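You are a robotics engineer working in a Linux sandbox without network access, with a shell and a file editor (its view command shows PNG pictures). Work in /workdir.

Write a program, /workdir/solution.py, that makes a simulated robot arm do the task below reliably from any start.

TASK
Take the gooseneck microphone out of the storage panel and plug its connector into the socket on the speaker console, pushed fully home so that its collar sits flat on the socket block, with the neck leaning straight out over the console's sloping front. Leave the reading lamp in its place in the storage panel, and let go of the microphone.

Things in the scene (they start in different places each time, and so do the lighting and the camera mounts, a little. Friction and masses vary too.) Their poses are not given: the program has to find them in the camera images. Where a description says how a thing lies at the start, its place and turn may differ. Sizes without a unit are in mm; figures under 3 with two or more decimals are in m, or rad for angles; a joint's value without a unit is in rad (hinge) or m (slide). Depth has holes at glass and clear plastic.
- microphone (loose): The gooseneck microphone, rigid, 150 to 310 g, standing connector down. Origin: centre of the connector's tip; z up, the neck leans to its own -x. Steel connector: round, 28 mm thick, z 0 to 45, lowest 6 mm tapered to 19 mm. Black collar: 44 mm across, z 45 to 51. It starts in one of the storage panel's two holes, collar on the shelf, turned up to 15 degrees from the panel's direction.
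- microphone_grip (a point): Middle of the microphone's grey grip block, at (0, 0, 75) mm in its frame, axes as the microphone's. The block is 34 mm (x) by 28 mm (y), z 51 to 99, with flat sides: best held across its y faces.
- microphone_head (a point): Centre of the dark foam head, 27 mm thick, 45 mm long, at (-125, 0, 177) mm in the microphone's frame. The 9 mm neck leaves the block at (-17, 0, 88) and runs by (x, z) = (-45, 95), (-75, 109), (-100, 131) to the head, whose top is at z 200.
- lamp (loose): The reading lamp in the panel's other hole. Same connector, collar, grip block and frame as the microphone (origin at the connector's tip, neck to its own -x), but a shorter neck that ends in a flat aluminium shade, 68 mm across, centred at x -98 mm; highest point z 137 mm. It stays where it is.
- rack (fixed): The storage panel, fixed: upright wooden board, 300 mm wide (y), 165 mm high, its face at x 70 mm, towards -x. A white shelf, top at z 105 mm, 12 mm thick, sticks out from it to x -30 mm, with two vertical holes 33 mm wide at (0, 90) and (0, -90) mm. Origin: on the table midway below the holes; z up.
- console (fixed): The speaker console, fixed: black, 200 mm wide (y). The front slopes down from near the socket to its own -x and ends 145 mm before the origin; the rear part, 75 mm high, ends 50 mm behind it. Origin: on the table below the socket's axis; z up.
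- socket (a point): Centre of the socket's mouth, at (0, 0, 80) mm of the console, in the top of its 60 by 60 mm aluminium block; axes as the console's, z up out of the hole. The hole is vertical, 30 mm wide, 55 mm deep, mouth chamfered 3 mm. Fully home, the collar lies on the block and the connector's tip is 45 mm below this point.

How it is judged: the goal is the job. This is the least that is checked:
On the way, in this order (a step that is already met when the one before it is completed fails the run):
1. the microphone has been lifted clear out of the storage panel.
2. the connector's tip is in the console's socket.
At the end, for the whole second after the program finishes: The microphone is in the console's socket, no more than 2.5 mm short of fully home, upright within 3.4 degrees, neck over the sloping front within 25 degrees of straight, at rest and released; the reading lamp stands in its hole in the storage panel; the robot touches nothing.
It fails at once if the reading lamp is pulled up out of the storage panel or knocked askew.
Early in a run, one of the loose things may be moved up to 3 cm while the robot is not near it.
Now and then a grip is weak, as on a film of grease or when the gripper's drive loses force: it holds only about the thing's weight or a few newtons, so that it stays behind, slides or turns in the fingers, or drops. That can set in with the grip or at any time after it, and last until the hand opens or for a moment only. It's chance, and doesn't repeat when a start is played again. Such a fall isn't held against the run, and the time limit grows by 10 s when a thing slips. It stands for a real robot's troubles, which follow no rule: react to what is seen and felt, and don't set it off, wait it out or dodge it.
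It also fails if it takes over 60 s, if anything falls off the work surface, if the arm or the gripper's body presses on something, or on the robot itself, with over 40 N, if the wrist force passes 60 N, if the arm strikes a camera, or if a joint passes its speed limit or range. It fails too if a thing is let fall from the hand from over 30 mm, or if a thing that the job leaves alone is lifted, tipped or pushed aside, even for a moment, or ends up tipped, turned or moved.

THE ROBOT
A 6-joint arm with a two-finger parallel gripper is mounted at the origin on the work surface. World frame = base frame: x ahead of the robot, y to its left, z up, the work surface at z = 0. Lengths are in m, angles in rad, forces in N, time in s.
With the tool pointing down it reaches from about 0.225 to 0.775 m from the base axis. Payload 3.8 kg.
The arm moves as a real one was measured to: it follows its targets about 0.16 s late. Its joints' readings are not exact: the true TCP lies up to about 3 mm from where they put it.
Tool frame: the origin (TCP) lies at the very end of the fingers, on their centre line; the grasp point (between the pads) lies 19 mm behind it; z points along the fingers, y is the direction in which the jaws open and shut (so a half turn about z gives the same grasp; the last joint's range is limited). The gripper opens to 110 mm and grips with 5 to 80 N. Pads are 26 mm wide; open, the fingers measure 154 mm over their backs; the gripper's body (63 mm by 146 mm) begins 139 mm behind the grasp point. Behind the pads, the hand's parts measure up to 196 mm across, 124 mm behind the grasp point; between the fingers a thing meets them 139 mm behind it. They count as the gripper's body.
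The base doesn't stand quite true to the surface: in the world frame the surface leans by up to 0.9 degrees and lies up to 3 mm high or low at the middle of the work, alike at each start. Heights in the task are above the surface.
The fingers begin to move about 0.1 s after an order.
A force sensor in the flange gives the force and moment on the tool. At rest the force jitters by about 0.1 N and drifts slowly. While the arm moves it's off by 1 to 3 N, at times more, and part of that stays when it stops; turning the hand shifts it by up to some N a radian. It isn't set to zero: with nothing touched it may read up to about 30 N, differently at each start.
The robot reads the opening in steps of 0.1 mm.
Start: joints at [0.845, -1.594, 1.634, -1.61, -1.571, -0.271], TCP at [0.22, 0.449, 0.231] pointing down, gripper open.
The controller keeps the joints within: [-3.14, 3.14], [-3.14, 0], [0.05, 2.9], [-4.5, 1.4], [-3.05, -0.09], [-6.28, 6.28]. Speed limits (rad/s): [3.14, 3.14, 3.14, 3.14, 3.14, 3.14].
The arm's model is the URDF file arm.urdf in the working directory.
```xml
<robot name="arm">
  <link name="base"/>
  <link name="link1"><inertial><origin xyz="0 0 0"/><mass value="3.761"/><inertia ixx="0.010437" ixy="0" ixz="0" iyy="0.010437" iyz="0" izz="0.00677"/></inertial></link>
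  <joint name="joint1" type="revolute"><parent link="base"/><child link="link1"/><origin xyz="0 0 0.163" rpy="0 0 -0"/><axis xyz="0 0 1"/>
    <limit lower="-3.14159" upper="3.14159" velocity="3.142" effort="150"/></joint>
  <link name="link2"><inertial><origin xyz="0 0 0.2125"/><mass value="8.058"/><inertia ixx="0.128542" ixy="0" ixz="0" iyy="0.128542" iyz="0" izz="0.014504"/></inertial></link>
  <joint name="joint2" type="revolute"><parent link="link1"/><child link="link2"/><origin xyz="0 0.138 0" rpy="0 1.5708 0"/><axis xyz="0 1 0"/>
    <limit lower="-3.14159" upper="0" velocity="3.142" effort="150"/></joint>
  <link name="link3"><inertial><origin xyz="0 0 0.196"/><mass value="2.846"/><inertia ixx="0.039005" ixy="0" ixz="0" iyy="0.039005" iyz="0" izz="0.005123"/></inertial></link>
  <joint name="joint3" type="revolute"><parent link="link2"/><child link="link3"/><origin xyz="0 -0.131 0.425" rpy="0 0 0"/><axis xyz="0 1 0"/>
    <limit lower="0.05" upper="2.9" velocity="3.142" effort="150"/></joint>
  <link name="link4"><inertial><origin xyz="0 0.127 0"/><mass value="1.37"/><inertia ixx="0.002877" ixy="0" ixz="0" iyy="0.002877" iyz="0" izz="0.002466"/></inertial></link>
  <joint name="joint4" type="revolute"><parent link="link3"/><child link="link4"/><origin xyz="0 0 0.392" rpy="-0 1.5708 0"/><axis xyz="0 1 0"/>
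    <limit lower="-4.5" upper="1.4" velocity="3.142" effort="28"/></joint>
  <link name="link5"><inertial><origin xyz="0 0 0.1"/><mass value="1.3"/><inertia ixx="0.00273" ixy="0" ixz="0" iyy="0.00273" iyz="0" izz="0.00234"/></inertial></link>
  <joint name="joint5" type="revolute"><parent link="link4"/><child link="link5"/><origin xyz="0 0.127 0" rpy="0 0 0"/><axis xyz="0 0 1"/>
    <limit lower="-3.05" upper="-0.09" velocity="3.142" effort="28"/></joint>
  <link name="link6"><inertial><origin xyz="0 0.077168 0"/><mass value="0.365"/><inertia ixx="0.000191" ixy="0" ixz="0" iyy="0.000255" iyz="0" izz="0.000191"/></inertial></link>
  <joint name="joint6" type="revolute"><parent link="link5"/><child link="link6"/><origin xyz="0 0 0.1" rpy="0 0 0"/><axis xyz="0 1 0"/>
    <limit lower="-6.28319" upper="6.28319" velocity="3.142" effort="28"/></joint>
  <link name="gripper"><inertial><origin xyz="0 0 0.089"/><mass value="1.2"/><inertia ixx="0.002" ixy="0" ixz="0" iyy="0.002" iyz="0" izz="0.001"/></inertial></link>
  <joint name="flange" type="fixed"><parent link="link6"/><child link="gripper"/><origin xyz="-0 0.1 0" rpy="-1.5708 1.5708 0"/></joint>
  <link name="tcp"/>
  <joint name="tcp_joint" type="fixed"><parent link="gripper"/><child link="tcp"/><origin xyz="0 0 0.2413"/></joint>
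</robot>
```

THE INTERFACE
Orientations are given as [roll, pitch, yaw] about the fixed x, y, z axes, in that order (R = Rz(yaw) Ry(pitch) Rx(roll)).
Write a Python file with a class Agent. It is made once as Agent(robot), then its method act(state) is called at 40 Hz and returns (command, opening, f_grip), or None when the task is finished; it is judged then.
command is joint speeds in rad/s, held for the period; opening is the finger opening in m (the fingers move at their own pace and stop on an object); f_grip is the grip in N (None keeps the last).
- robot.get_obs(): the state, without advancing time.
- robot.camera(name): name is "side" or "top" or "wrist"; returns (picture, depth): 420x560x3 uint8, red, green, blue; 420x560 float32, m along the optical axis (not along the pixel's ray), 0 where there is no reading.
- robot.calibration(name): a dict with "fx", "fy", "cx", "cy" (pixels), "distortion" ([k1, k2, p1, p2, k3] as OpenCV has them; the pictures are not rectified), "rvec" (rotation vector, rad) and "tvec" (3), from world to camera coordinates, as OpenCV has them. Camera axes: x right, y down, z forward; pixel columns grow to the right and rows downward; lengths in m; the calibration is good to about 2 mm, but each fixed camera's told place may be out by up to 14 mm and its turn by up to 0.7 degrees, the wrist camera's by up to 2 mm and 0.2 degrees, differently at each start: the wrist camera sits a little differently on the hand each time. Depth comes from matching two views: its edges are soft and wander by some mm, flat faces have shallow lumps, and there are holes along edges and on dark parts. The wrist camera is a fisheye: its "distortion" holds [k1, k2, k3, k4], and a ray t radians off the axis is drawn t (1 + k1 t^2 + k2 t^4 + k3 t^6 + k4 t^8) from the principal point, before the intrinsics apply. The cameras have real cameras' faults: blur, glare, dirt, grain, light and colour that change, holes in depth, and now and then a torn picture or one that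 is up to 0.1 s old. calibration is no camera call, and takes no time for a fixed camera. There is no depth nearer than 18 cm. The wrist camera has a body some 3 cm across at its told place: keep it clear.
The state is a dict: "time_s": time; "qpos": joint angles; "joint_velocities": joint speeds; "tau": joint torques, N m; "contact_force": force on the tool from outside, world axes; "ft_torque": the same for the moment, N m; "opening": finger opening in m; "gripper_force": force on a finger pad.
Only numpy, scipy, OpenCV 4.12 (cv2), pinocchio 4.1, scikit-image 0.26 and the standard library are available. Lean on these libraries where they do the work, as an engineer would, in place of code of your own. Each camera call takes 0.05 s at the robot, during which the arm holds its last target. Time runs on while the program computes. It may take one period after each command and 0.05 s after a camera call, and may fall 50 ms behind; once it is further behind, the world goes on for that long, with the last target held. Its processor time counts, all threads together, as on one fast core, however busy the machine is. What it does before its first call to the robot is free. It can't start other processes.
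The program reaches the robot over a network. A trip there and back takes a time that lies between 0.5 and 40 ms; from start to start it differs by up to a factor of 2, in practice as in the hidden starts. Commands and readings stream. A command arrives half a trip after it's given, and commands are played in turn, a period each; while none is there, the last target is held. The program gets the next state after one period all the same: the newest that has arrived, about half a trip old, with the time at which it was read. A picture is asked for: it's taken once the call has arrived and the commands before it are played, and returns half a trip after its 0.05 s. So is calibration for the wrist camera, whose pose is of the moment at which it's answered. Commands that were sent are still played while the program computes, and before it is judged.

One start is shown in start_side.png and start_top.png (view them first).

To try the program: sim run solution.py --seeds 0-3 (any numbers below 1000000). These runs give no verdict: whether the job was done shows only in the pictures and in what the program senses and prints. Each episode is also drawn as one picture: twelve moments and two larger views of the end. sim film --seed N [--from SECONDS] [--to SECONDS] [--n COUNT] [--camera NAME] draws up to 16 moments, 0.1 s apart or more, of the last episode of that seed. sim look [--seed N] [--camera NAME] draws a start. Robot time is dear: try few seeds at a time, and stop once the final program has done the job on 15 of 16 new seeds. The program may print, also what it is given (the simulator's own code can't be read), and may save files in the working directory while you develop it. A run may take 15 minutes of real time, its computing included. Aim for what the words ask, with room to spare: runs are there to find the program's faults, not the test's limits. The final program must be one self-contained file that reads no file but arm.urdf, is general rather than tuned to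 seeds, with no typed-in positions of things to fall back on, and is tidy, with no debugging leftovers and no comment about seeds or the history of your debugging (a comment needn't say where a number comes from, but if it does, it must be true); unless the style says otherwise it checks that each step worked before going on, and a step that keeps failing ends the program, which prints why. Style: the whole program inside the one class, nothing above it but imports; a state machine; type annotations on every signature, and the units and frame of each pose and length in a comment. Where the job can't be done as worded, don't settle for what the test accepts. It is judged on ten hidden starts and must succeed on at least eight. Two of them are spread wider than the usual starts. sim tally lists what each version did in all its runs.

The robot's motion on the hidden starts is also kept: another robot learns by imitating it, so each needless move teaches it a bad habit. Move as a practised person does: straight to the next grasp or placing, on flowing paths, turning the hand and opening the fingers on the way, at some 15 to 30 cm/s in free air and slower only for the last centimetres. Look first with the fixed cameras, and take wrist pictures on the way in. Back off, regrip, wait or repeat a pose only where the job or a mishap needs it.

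View /workdir/start_side.png

View /workdir/start_top.png

```bash
cd /workdir; ls -la; sim --help; sim run --help; sim look --help; sim film --help; nproc; python3 -V
```

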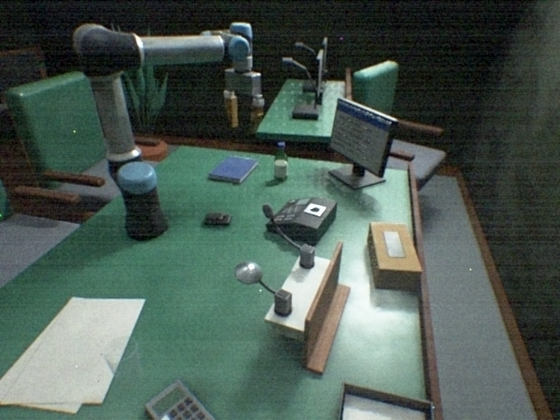

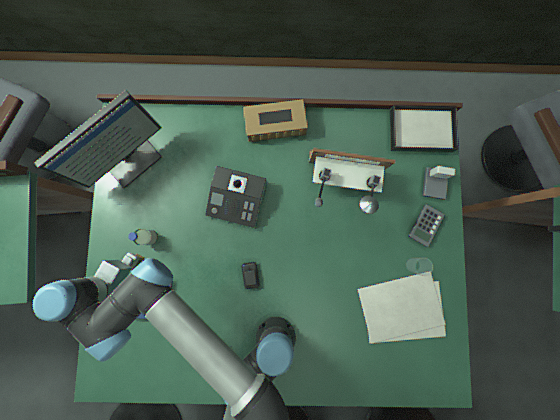

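```text
total 760
drwxr-xr-x  3 agent agent   4096 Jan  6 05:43 .
drwxr-xr-x 23 root  root    4096 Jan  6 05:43 ..
-rw-r--r--  1 agent agent   2853 Jan  1  1970 arm.urdf
drwxr-xr-x  2 agent agent   4096 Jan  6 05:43 pics
-rw-r--r--  1 agent agent 366755 Jan  1  1970 start_side.png
-rw-r--r--  1 agent agent 392855 Jan  1  1970 start_top.png
usage: sim [-h] {run,look,film,tally} ...

positional arguments:
  {run,look,film,tally}

options:
  -h, --help            show this help message and exit
usage: sim run [-h] [--seeds SEEDS] [--film] program

positional arguments:
  program

options:
  -h, --help     show this help message and exit
  --seeds SEEDS
  --film
usage: sim look [-h] [--seed SEED] [--camera CAMERA]

options:
  -h, --help       show this help message and exit
  --seed SEED
  --camera CAMERA
usage: sim film [-h] [--seed SEED] [--from START] [--to STOP] [--n N]
                [--camera CAMERA]

options:
  -h, --help       show this help message and exit
  --seed SEED
  --from START
  --to STOP
  --n N
  --camera CAMERA
4
Python 3.13.15
```

```bash
cd /workdir; mkdir -p data; cat > probe.py <<'E'
import numpy as np, pickle, time, os
class Agent:
    def __init__(s, robot): s.r=robot
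    def act(s, st):
        d={'st':st}
        for n in ['top','side','wrist']:
            d[n]=[s.r.camera(n) for _ in range(2)]
            d[n+'_cal']=s.r.calibration(n)
        k=len(os.listdir('/workdir/data'))
        pickle.dump(d,open(f'/workdir/data/p{k}.pkl','wb'))
        print(k, st, {n:d[n+'_cal'] for n in ['top','side','wrist']}, s.r.get_obs()['time_s'])
        return None
E
sim run probe.py --seeds 0-1; ls data pics
```

```text
seed 0: ran (1.6 s)
  peaks (forces smoothed over 0.04 s; joint_speed as a share of its limit): {'wrist_N': 0.04, 'joint_speed': 0.0}
  printed:
    0 {'time_s': 0.0, 'qpos': array([ 0.844692, -1.594296,  1.633812, -1.610304, -1.5708  , -0.271308]), 'joint_velocities': array([ 0.00090438, -0.00023822, -0.00151907, -0.00058417, -0.00117177,
           -0.00023485]), 'tau': array([ 2.81957845e-01, -2.35846053e+01, -2.45621400e+01, -2.81996401e+00,
            2.42713405e-02,  3.39565658e-03]), 'contact_force': array([ 3.16256452,  5.33668426, -8.89162809]), 'ft_torque': array([ 0.23947208, -0.04536844,  0.05923376]), 'gripper_force': 0.0, 'opening': 0.1105} {'top': {'fx': 320.55625000000003, 'fy': 320.6525, 'cx': 281.67, 'cy': 203.83875, 'distortion': array([-0.0326 ,  0.03686, -0.00016, -0.00024, -0.01284]), 'rvec': array([ 2.14438582, -2.13250837,  0.17692798]), 'tvec': array([-0.0045418 ,  0.52336514,  1.23000082])}, 'side': {'fx': 372.50500000000005, 'fy': 372.50500000000005, 'cx': 279.5, 'cy': 209.5, 'distortion': array([-0.05,  0.06,  0.  ,  0.  ,  0.  ]), 'rvec': array([ 2.1464298 ,  0.24529441, -0.14307283]), 'tvec': array([-0.48399408,  0.06725352,  1.33733204])}, 'wrist': {'fx': 216.153, 'fy': 216.237, 'cx': 279.101, 'cy': 211.187, 'distortion': array([-0.02242,  0.00425, -0.00316,  0.00027]), 'rvec': array([-2.82015585,  0.65339135,  0.08299142]), 'tvec': array([-0.01703722,  0.45231042,  0.58446196])}} 0.3
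seed 1: ran (1.6 s)
  peaks (forces smoothed over 0.04 s; joint_speed as a share of its limit): {'wrist_N': 0.04, 'joint_speed': 0.0}
  printed:
    1 {'time_s': 0.0, 'qpos': array([ 0.844704, -1.594296,  1.6338  , -1.610304, -1.5708  , -0.271296]), 'joint_velocities': array([-2.49725438e-05,  4.16904640e-04, -1.32085467e-03, -8.07778391e-05,
            1.41432205e-03,  9.37771943e-04]), 'tau': array([ 2.83780510e-01, -2.35956269e+01, -2.45579800e+01, -2.81871580e+00,
            3.35592331e-02,  7.86068609e-03]), 'contact_force': array([ 0.58978962, -5.61648495, -2.30709594]), 'ft_torque': array([ 0.01126708, -0.02123042,  0.0757317 ]), 'gripper_force': 0.0, 'opening': 0.1105} {'top': {'fx': 320.55625000000003, 'fy': 320.6525, 'cx': 281.67, 'cy': 203.83875, 'distortion': array([-0.0326 ,  0.03686, -0.00016, -0.00024, -0.01284]), 'rvec': array([ 2.16239521, -2.12719946,  0.20569883]), 'tvec': array([-0.01111441,  0.5159358 ,  1.2047007 ])}, 'side': {'fx': 372.50500000000005, 'fy': 372.50500000000005, 'cx': 279.5, 'cy': 209.5, 'distortion': array([-0.05,  0.06,  0.  ,  0.  ,  0.  ]), 'rvec': array([ 2.12936332,  0.27936609, -0.15467576]), 'tvec': array([-0.47216588,  0.0679969 ,  1.3512129 ])}, 'wrist': {'fx': 216.153, 'fy': 216.237, 'cx': 279.101, 'cy': 211.187, 'distortion': array([-0.02242,  0.00425, -0.00316,  0.00027]), 'rvec': array([-2.82015585,  0.65339135,  0.08299142]), 'tvec': array([-0.01703873,  0.45230998,  0.58446306])}} 0.3
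2 run
data:
p0.pkl
p1.pkl

pics:
```

```bash
cd /workdir; sim run probe.py --seeds 2-9 | grep -v '^    ' | grep seed; ls pics; cat > v.py <<'E'
import pickle,cv2,numpy as np
ims=[]
for k in range(10):
    d=pickle.load(open(f'data/p{k}.pkl','rb'))
    ims.append(d['top'][0][0][60:360,60:500,::-1])
ims+= [ims[0]*0]*2
cv2.imwrite('o.png',np.vstack([np.hstack(ims[i*4:i*4+4]) for i in range(3)]))
d=pickle.load(open('data/p0.pkl','rb'))
rows=[]
for n in ['top','side','wrist']:
    im,z=d[n][0]
    lo,hi=np.percentile(z[z>0],[5,75])
    c=cv2.applyColorMap(np.clip((z-lo)/(hi-lo)*255,0,255).astype('u1'),cv2.COLORMAP_TURBO); c[z==0]=0
    rows.append(np.vstack([im[...,::-1],c]))
cv2.imwrite('o2.png',np.hstack(rows))
E
python3 v.py
```

View /workdir/o.png

View /workdir/o2.png

```text
seed 2: ran (1.6 s)
seed 3: ran (1.6 s)
seed 4: ran (1.61 s)
seed 5: ran (1.6 s)
seed 6: ran (1.6 s)
seed 7: ran (1.6 s)
seed 8: ran (1.61 s)
seed 9: ran (1.6 s)
```

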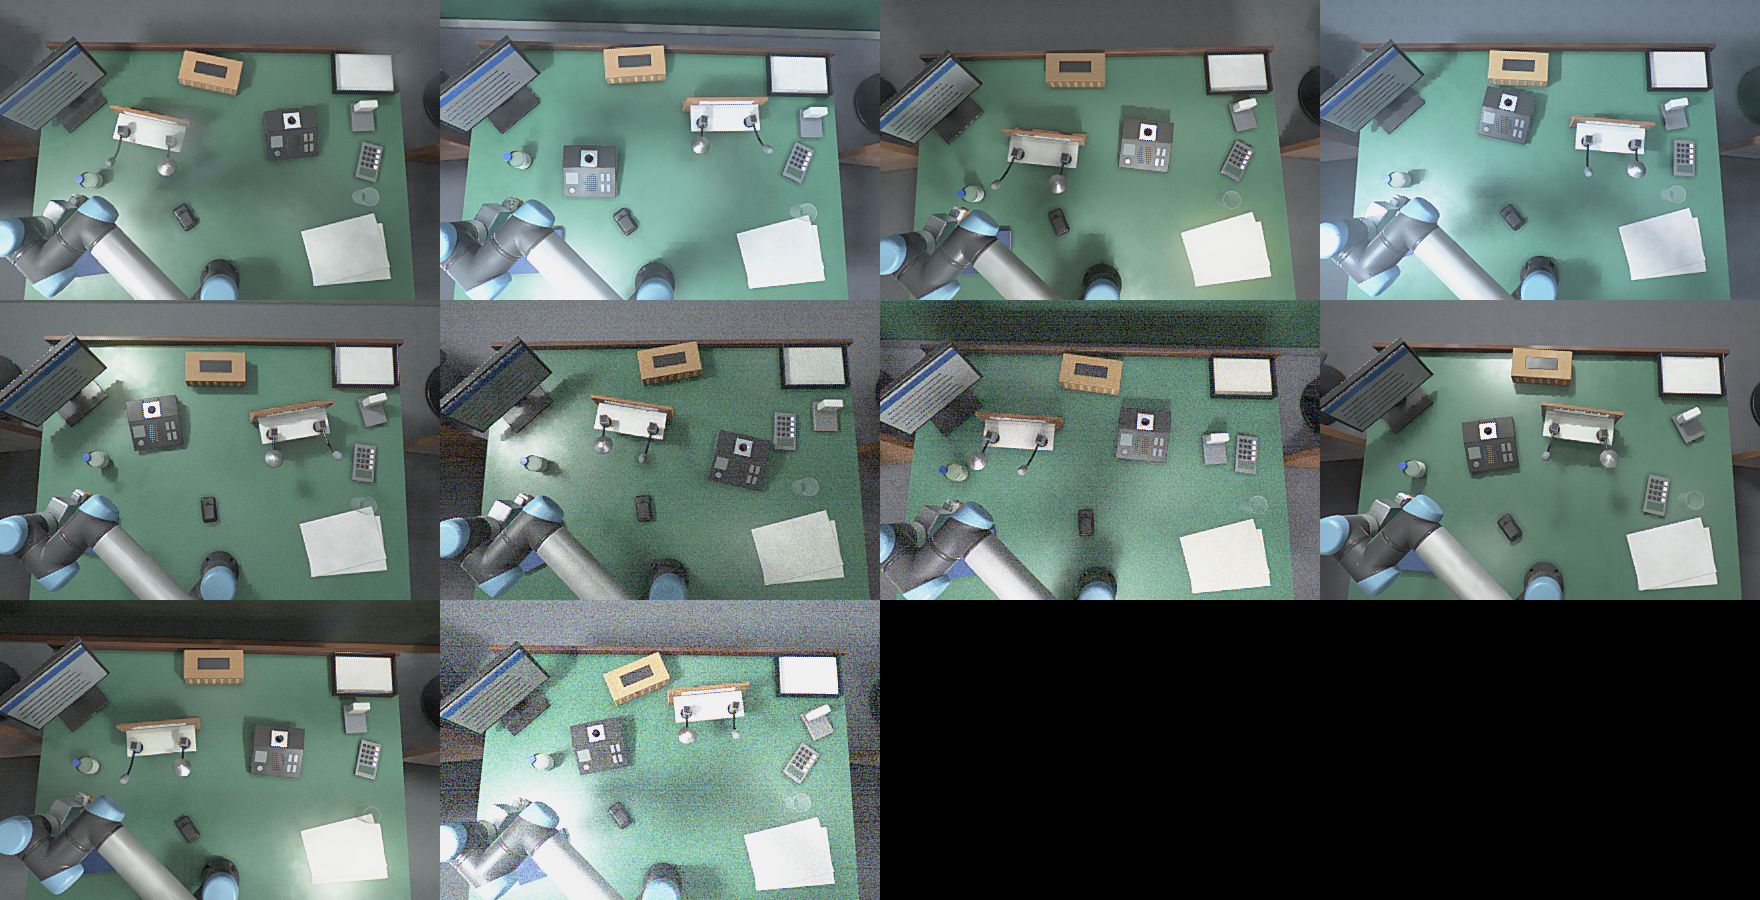

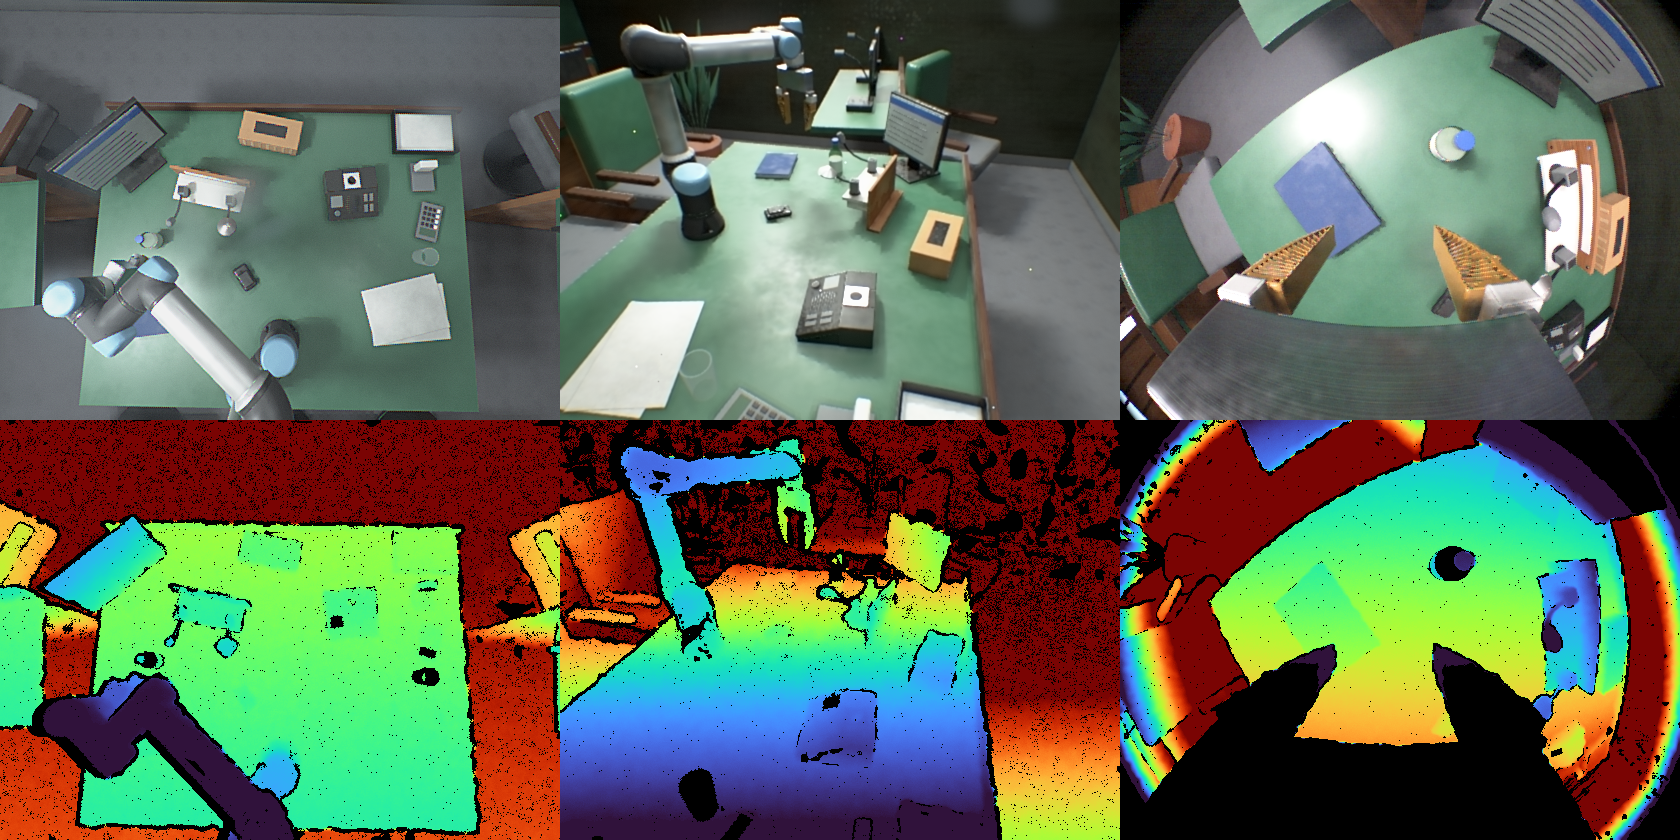

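```bash
cd /workdir; cat > lib.py <<'E'
import pickle,cv2,numpy as np, pinocchio as pin
m=pin.buildModelFromUrdf('arm.urdf'); dat=m.createData(); fid=m.getFrameId('tcp')
def fk(q):
    pin.framesForwardKinematics(m,dat,np.array(q)); return dat.oMf[fid].homogeneous.copy()
def pose(c):
    T=np.eye(4); T[:3,:3]=cv2.Rodrigues(np.array(c['rvec']))[0]; T[:3,3]=c['tvec']; return np.linalg.inv(T)
def K(c): return np.array([[c['fx'],0,c['cx']],[0,c['fy'],c['cy']],[0,0,1]])
def rays(c):
    u,v=np.meshgrid(np.arange(560.),np.arange(420.)); p=np.stack([u,v],-1).reshape(-1,1,2)
    D=np.array(c['distortion'])
    r=cv2.fisheye.undistortPoints(p,K(c),D) if len(D)==4 else cv2.undistortPoints(p,K(c),D)
    return np.concatenate([r.reshape(420,560,2),np.ones((420,560,1))],-1)
def cloud(c,z,T=None):
    T=pose(c) if T is None else T
    return (rays(c)*z[...,None])@T[:3,:3].T+T[:3,3]
E
cat > v.py <<'E'
from lib import *
np.set_printoptions(precision=4,suppress=True)
ims=[]
for k in range(10):
    d=pickle.load(open(f'data/p{k}.pkl','rb'))
    if k<3:
        print(fk(d['st']['qpos'])); print(np.linalg.inv(fk(d['st']['qpos']))@pose(d['wrist_cal'])); print(pose(d['top_cal'])[:3,3],pose(d['side_cal'])[:3,3])
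    out=[]
    for n in ['top','side','wrist']:
        z=d[n][0][1]; P=cloud(d[n+'_cal'],z)
        ok=(z>0)&(abs(P[...,2])<.03)&(P[...,0]>.1)&(P[...,0]<.75)&(abs(P[...,1])<.55)
        p=P[ok]
        for t in [.02,.008,.004,.004]:
            A=np.c_[p[:,0]-.45,p[:,1],np.ones(len(p))]; w=np.linalg.lstsq(A,p[:,2],rcond=None)[0]; r=p[:,2]-A@w; p=p[abs(r)<t]
        out.append((w,round(r.std(),4)))
        if n=='top':
            h=P[...,2]-(w[0]*(P[...,0]-.45)+w[1]*P[...,1]+w[2])
            c=cv2.applyColorMap(np.clip(h/.21*255,0,255).astype('u1'),cv2.COLORMAP_TURBO); c[z==0]=0
            ims.append(cv2.resize(c[100:270,130:440],None,fx=2,fy=2,interpolation=0))
    print(k,out)
ims+= [ims[0]*0]*2
cv2.imwrite('o.png',np.vstack([np.hstack(ims[i*3:i*3+3]) for i in range(4)]))
E
python3 v.py
```

View /workdir/o.png

```text
[[-0.4393 -0.8983 -0.      0.2196]
 [-0.8983  0.4393 -0.      0.4492]
 [ 0.      0.     -1.      0.2311]
 [ 0.      0.      0.      1.    ]]
[[ 0.0006  0.9684  0.2494 -0.0838]
 [-1.      0.0005  0.0003 -0.0174]
 [ 0.0001 -0.2494  0.9684 -0.2221]
 [ 0.      0.      0.      1.    ]]
[0.3182 0.0018 1.2983] [ 0.7251 -0.9352  0.7917]
0 [(array([ 0.0035, -0.0033,  0.0061]), np.float64(0.0022)), (array([-0.0003,  0.    ,  0.0003]), np.float64(0.002)), (array([ 0.0057, -0.0049, -0.0017]), np.float64(0.001))]
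[[-0.4393 -0.8983 -0.      0.2196]
 [-0.8983  0.4393 -0.      0.4492]
 [ 0.      0.     -1.      0.2311]
 [ 0.      0.      0.      1.    ]]
[[ 0.0006  0.9684  0.2494 -0.0838]
 [-1.      0.0005  0.0003 -0.0174]
 [ 0.0001 -0.2494  0.9684 -0.2221]
 [ 0.      0.      0.      1.    ]]
[0.3079 0.0254 1.2736] [ 0.7418 -0.9386  0.7887]
1 [(array([ 0.0065,  0.0047, -0.0092]), np.float64(0.0022)), (array([ 0.0028, -0.0042, -0.0013]), np.float64(0.002)), (array([ 0.0068, -0.0058, -0.0015]), np.float64(0.001))]
[[-0.4393 -0.8983 -0.      0.2196]
 [-0.8983  0.4393 -0.      0.4492]
 [ 0.      0.     -1.      0.2311]
 [ 0.      0.      0.      1.    ]]
[[ 0.0006  0.9684  0.2494 -0.0838]
 [-1.      0.0005  0.0003 -0.0174]
 [ 0.0001 -0.2494  0.9684 -0.2221]
 [ 0.      0.      0.      1.    ]]
[ 0.3261 -0.0048  1.2942] [ 0.718  -0.9299  0.7868]
2 [(array([ 0.0047, -0.0012, -0.0112]), np.float64(0.0021)), (array([ 0.0021,  0.0001, -0.0002]), np.float64(0.002)), (array([ 0.006 , -0.0061, -0.0005]), np.float64(0.001))]
3 [(array([ 0.0076, -0.0032, -0.0033]), np.float64(0.0022)), (array([0.0102, 0.0011, 0.0095]), np.float64(0.0021)), (array([ 0.0081, -0.0053, -0.0022]), np.float64(0.001))]
4 [(array([ 0.0053, -0.0127,  0.0075]), np.float64(0.0022)), (array([ 0.0109, -0.0143, -0.0092]), np.float64(0.002)), (array([ 0.0069, -0.0054,  0.0016]), np.float64(0.001))]
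5 [(array([ 0.0113, -0.0013,  0.0099]), np.float64(0.0021)), (array([ 0.0159, -0.0001, -0.0023]), np.float64(0.002)), (array([ 0.0096, -0.0057,  0.0012]), np.float64(0.001))]
6 [(array([ 0.0127, -0.0118,  0.001 ]), np.float64(0.0022)), (array([ 0.0153, -0.0054,  0.0022]), np.float64(0.002)), (array([ 0.0067, -0.006 ,  0.0036]), np.float64(0.001))]
7 [(array([ 0.0187, -0.0063,  0.0034]), np.float64(0.0022)), (array([ 0.0055, -0.0035,  0.0005]), np.float64(0.002)), (array([ 0.008 , -0.0083,  0.0018]), np.float64(0.001))]
8 [(array([ 0.0077, -0.0057,  0.0029]), np.float64(0.0022)), (array([ 0.0061, -0.0089, -0.0018]), np.float64(0.002)), (array([ 0.0097, -0.007 ,  0.0017]), np.float64(0.001))]
9 [(array([ 0.0104, -0.0051, -0.0069]), np.float64(0.0022)), (array([ 0.0028,  0.0042, -0.0102]), np.float64(0.002)), (array([ 0.0099, -0.0039, -0.0003]), np.float64(0.001))]
```

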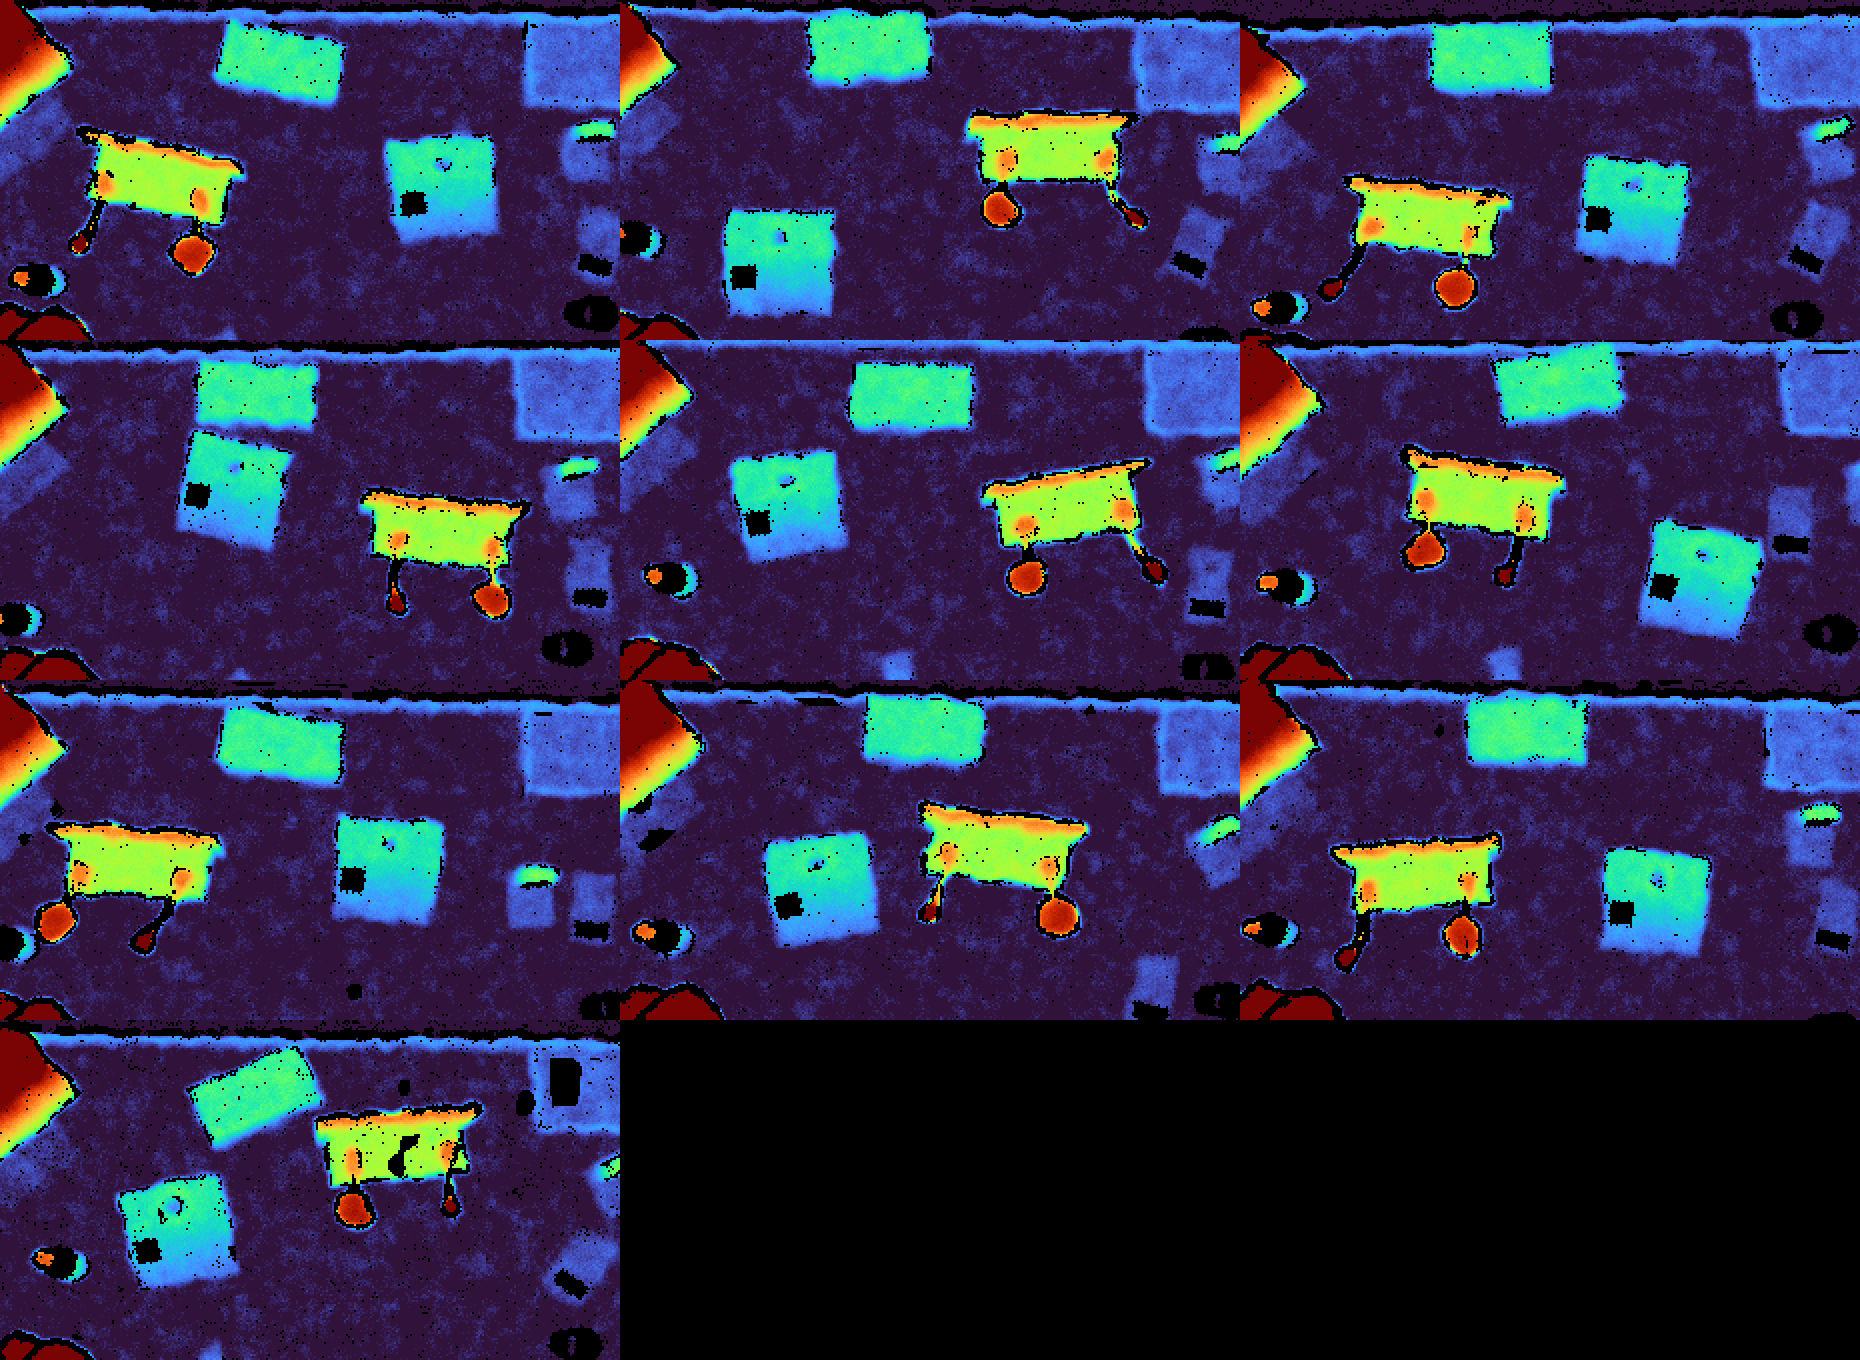

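```bash
cd /workdir; cat > coarse.py <<'E'
from lib import *
import time
from scipy import ndimage
CELL=.005; ORG=np.array([-.1,-.75]); SH=(220,300)
def level(P,z):
    p=P[(z>0)&(abs(P[...,2])<.04)&(P[...,0]>.1)&(P[...,0]<.75)&(abs(P[...,1])<.55)][::5]
    w=np.array([0,0,np.median(p[:,2])])
    A=np.c_[p[:,:2],np.ones(len(p))]
    for t in [.02,.008,.004,.004]:
        k=abs(p[:,2]-A@w)<t; w=np.linalg.lstsq(A[k],p[k,2],rcond=None)[0]
    return w
def hmap(p):
    ij=np.round((p[:,:2]-ORG)/CELL).astype(int); k=(ij>=0).all(1)&(ij<SH).all(1)
    H=np.full(SH,-1.); np.maximum.at(H,tuple(ij[k].T),p[k,2]); H[H<-.05]=np.nan; return H
def grid(xs,ys,h):
    x,y=np.meshgrid(xs,ys); return np.c_[x.ravel(),y.ravel(),np.broadcast_to(h(x) if callable(h) else h,x.shape).ravel()]
L=np.linspace
RACK=np.vstack([grid(L(-.022,.05,5),L(-.06,.06,5),.105),grid([.04,.055],[-.11,-.09,.09,.11],.105),grid([.077],L(-.14,.14,15),.165),grid([0],[-.09,.09],.159),grid([-.045,-.06],L(-.05,.05,5),0),grid([-.02,.02],[-.145,.145],0)])
CON=np.vstack([grid(L(-.135,.04,8),L(-.09,.09,6),lambda x:np.interp(x,[-.145,-.035],[.03,.075])),grid([-.16,.065],L(-.08,.08,5),0),grid(L(-.13,.04,5),[-.115,.115],0)])
def fit(H,T,seedh):
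    def score(c,yaws):
        R=np.array([[np.cos(yaws),-np.sin(yaws)],[np.sin(yaws),np.cos(yaws)]]).transpose(2,0,1)
        off=T[:,:2]@R.transpose(0,2,1)
        ij=np.rint((c[:,None,None]+off[None]-ORG)/CELL).astype(int)
        h=H[ij[...,0].clip(0,SH[0]-1),ij[...,1].clip(0,SH[1]-1)]
        s=np.nan_to_num(np.clip(1-((h-T[:,2])/.015)**2,0,1),nan=.3).mean(-1)
        i,j=np.unravel_index(s.argmax(),s.shape); return c[i],yaws[j],s[i,j]
    c=np.argwhere(abs(H[::3,::3]-seedh[0])<seedh[1])*3*CELL+ORG
    c,y,s=score(c,np.radians(np.arange(-180,180,10)))
    for st,a in [(.004,2),(.0015,.7)]:
        g=grid(L(-4,4,9)*st,L(-4,4,9)*st,0)[:,:2]
        c,y,s=score(c+g,y+np.radians(L(-4,4,9)*a))
    return c,y,s
def scene(im,z,cal):
    P=cloud(cal,z); w=level(P,z); p=P[z>0]; p[:,2]-=p[:,:2]@w[:2]+w[2]
    H=hmap(p); return p,H,fit(H,RACK,(.13,.04)),fit(H,CON,(.07,.02))
if __name__=='__main__':
    np.set_printoptions(precision=3,suppress=True)
    acc=[[],[]]
    for k in range(10):
        d=pickle.load(open(f'data/p{k}.pkl','rb')); t=time.time()
        p,H,r,c=scene(*d['top'][0],d['top_cal']); print(k,r[0],round(np.degrees(r[1])),round(r[2],2),c[0],round(np.degrees(c[1])),round(c[2],2),round(time.time()-t,2), 'tall',p[(p[:,2]>.22)&(p[:,0]>.4)&(p[:,0]<.9)&(abs(p[:,1])<.6)&(p[:,1]>.3)].min(0))
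        for a,(o,y,_) in zip(acc,(r,c)):
            q=p.copy(); q[:,:2]=(p[:,:2]-o)@np.array([[np.cos(y),-np.sin(y)],[np.sin(y),np.cos(y)]]); a.append(q[(abs(q[:,:2])<.2).all(1)])
    r,c=map(np.vstack,acc)
    for x in np.arange(-.17,.08,.01):
        print(round(x,2),np.median(c[(abs(c[:,0]-x)<.003)&(abs(c[:,1]+.06)<.02),2]).round(3),end='; ')
    print()
    for x in np.arange(-.05,.14,.005):
        print(round(x,3),np.median(r[(abs(r[:,0]-x)<.002)&(abs(r[:,1])<.04),2]).round(3),end='; ')
    print()
    for x in np.arange(.1,.16,.005):
        print(round(x,3),np.median(r[(abs(abs(r[:,1])-x)<.002)&(abs(r[:,0]-.035)<.01),2]).round(3),end='; ')
    c=cv2.applyColorMap(np.clip(np.nan_to_num(H)/.45*255,0,255).astype('u1'),cv2.COLORMAP_TURBO)
    cv2.imwrite('o.png',cv2.resize(c[::-1,::-1],None,fx=3,fy=3,interpolation=0))
E
python3 coarse.py
```

View /workdir/o.png

```text
0 [0.538 0.275] -13 0.77 [ 0.612 -0.272] 5 0.8 0.12 tall [0.422 0.363 0.22 ]
1 [ 0.598 -0.246] 6 0.8 [0.454 0.269] -1 0.82 0.09 tall [0.678 0.491 0.22 ]
2 [0.481 0.218] -9 0.77 [ 0.569 -0.185] -3 0.79 0.08 tall [0.689 0.477 0.22 ]
3 [ 0.5   -0.275] -5 0.78 [0.674 0.112] -17 0.75 0.08 tall [0.671 0.467 0.22 ]
4 [ 0.544 -0.296] 11 0.8 [0.62 0.27] 7 0.77 0.08 tall [0.669 0.469 0.22 ]
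5 [0.576 0.151] -6 0.79 [ 0.508 -0.282] -11 0.78 0.09 tall [0.677 0.477 0.22 ]
6 [0.535 0.307] -6 0.78 [ 0.618 -0.18 ] -5 0.81 0.08 tall [0.68  0.475 0.22 ]
7 [ 0.564 -0.113] -8 0.77 [0.565 0.227] 9 0.8 0.08 tall [0.663 0.474 0.22 ]
8 [0.499 0.225] 5 0.76 [ 0.545 -0.229] -3 0.82 0.08 tall [0.674 0.471 0.22 ]
9 [ 0.665 -0.168] 6 0.74 [0.584 0.271] 7 0.79 0.08 tall [0.701 0.485 0.22 ]
-0.17 0.0; -0.16 0.002; -0.15 0.006; -0.14 0.022; -0.13 0.034; -0.12 0.04; -0.11 0.045; -0.1 0.048; -0.09 0.052; -0.08 0.057; -0.07 0.06; -0.06 0.063; -0.05 0.067; -0.04 0.071; -0.03 0.075; -0.02 0.075; -0.01 0.076; 0.0 0.077; 0.01 0.076; 0.02 0.075; 0.03 0.074; 0.04 0.071; 0.05 0.059; 0.06 0.03; 0.07 0.011; 
-0.05 -0.001; -0.045 -0.0; -0.04 -0.0; -0.035 0.001; -0.03 0.004; -0.025 0.066; -0.02 0.097; -0.015 0.104; -0.01 0.105; -0.005 0.105; -0.0 0.105; 0.005 0.105; 0.01 0.105; 0.015 0.105; 0.02 0.105; 0.025 0.105; 0.03 0.104; 0.035 0.104; 0.04 0.104; 0.045 0.104; 0.05 0.104; 0.055 0.104; 0.06 0.106; 0.065 0.115; 0.07 0.142; 0.075 0.152; 0.08 0.148; 0.085 0.138; 0.09 0.126; 0.095 0.112; 0.1 0.098; 0.105 0.065; 0.11 0.057; 0.115 0.033; 0.12 0.019; 0.125 0.008; 0.13 0.007; 0.135 0.004; 
0.1 0.107; 0.105 0.107; 0.11 0.106; 0.115 0.106; 0.12 0.104; 0.125 0.098; 0.13 0.075; 0.135 0.008; 0.14 0.003; 0.145 0.003; 0.15 0.002; 0.155 0.002;
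```

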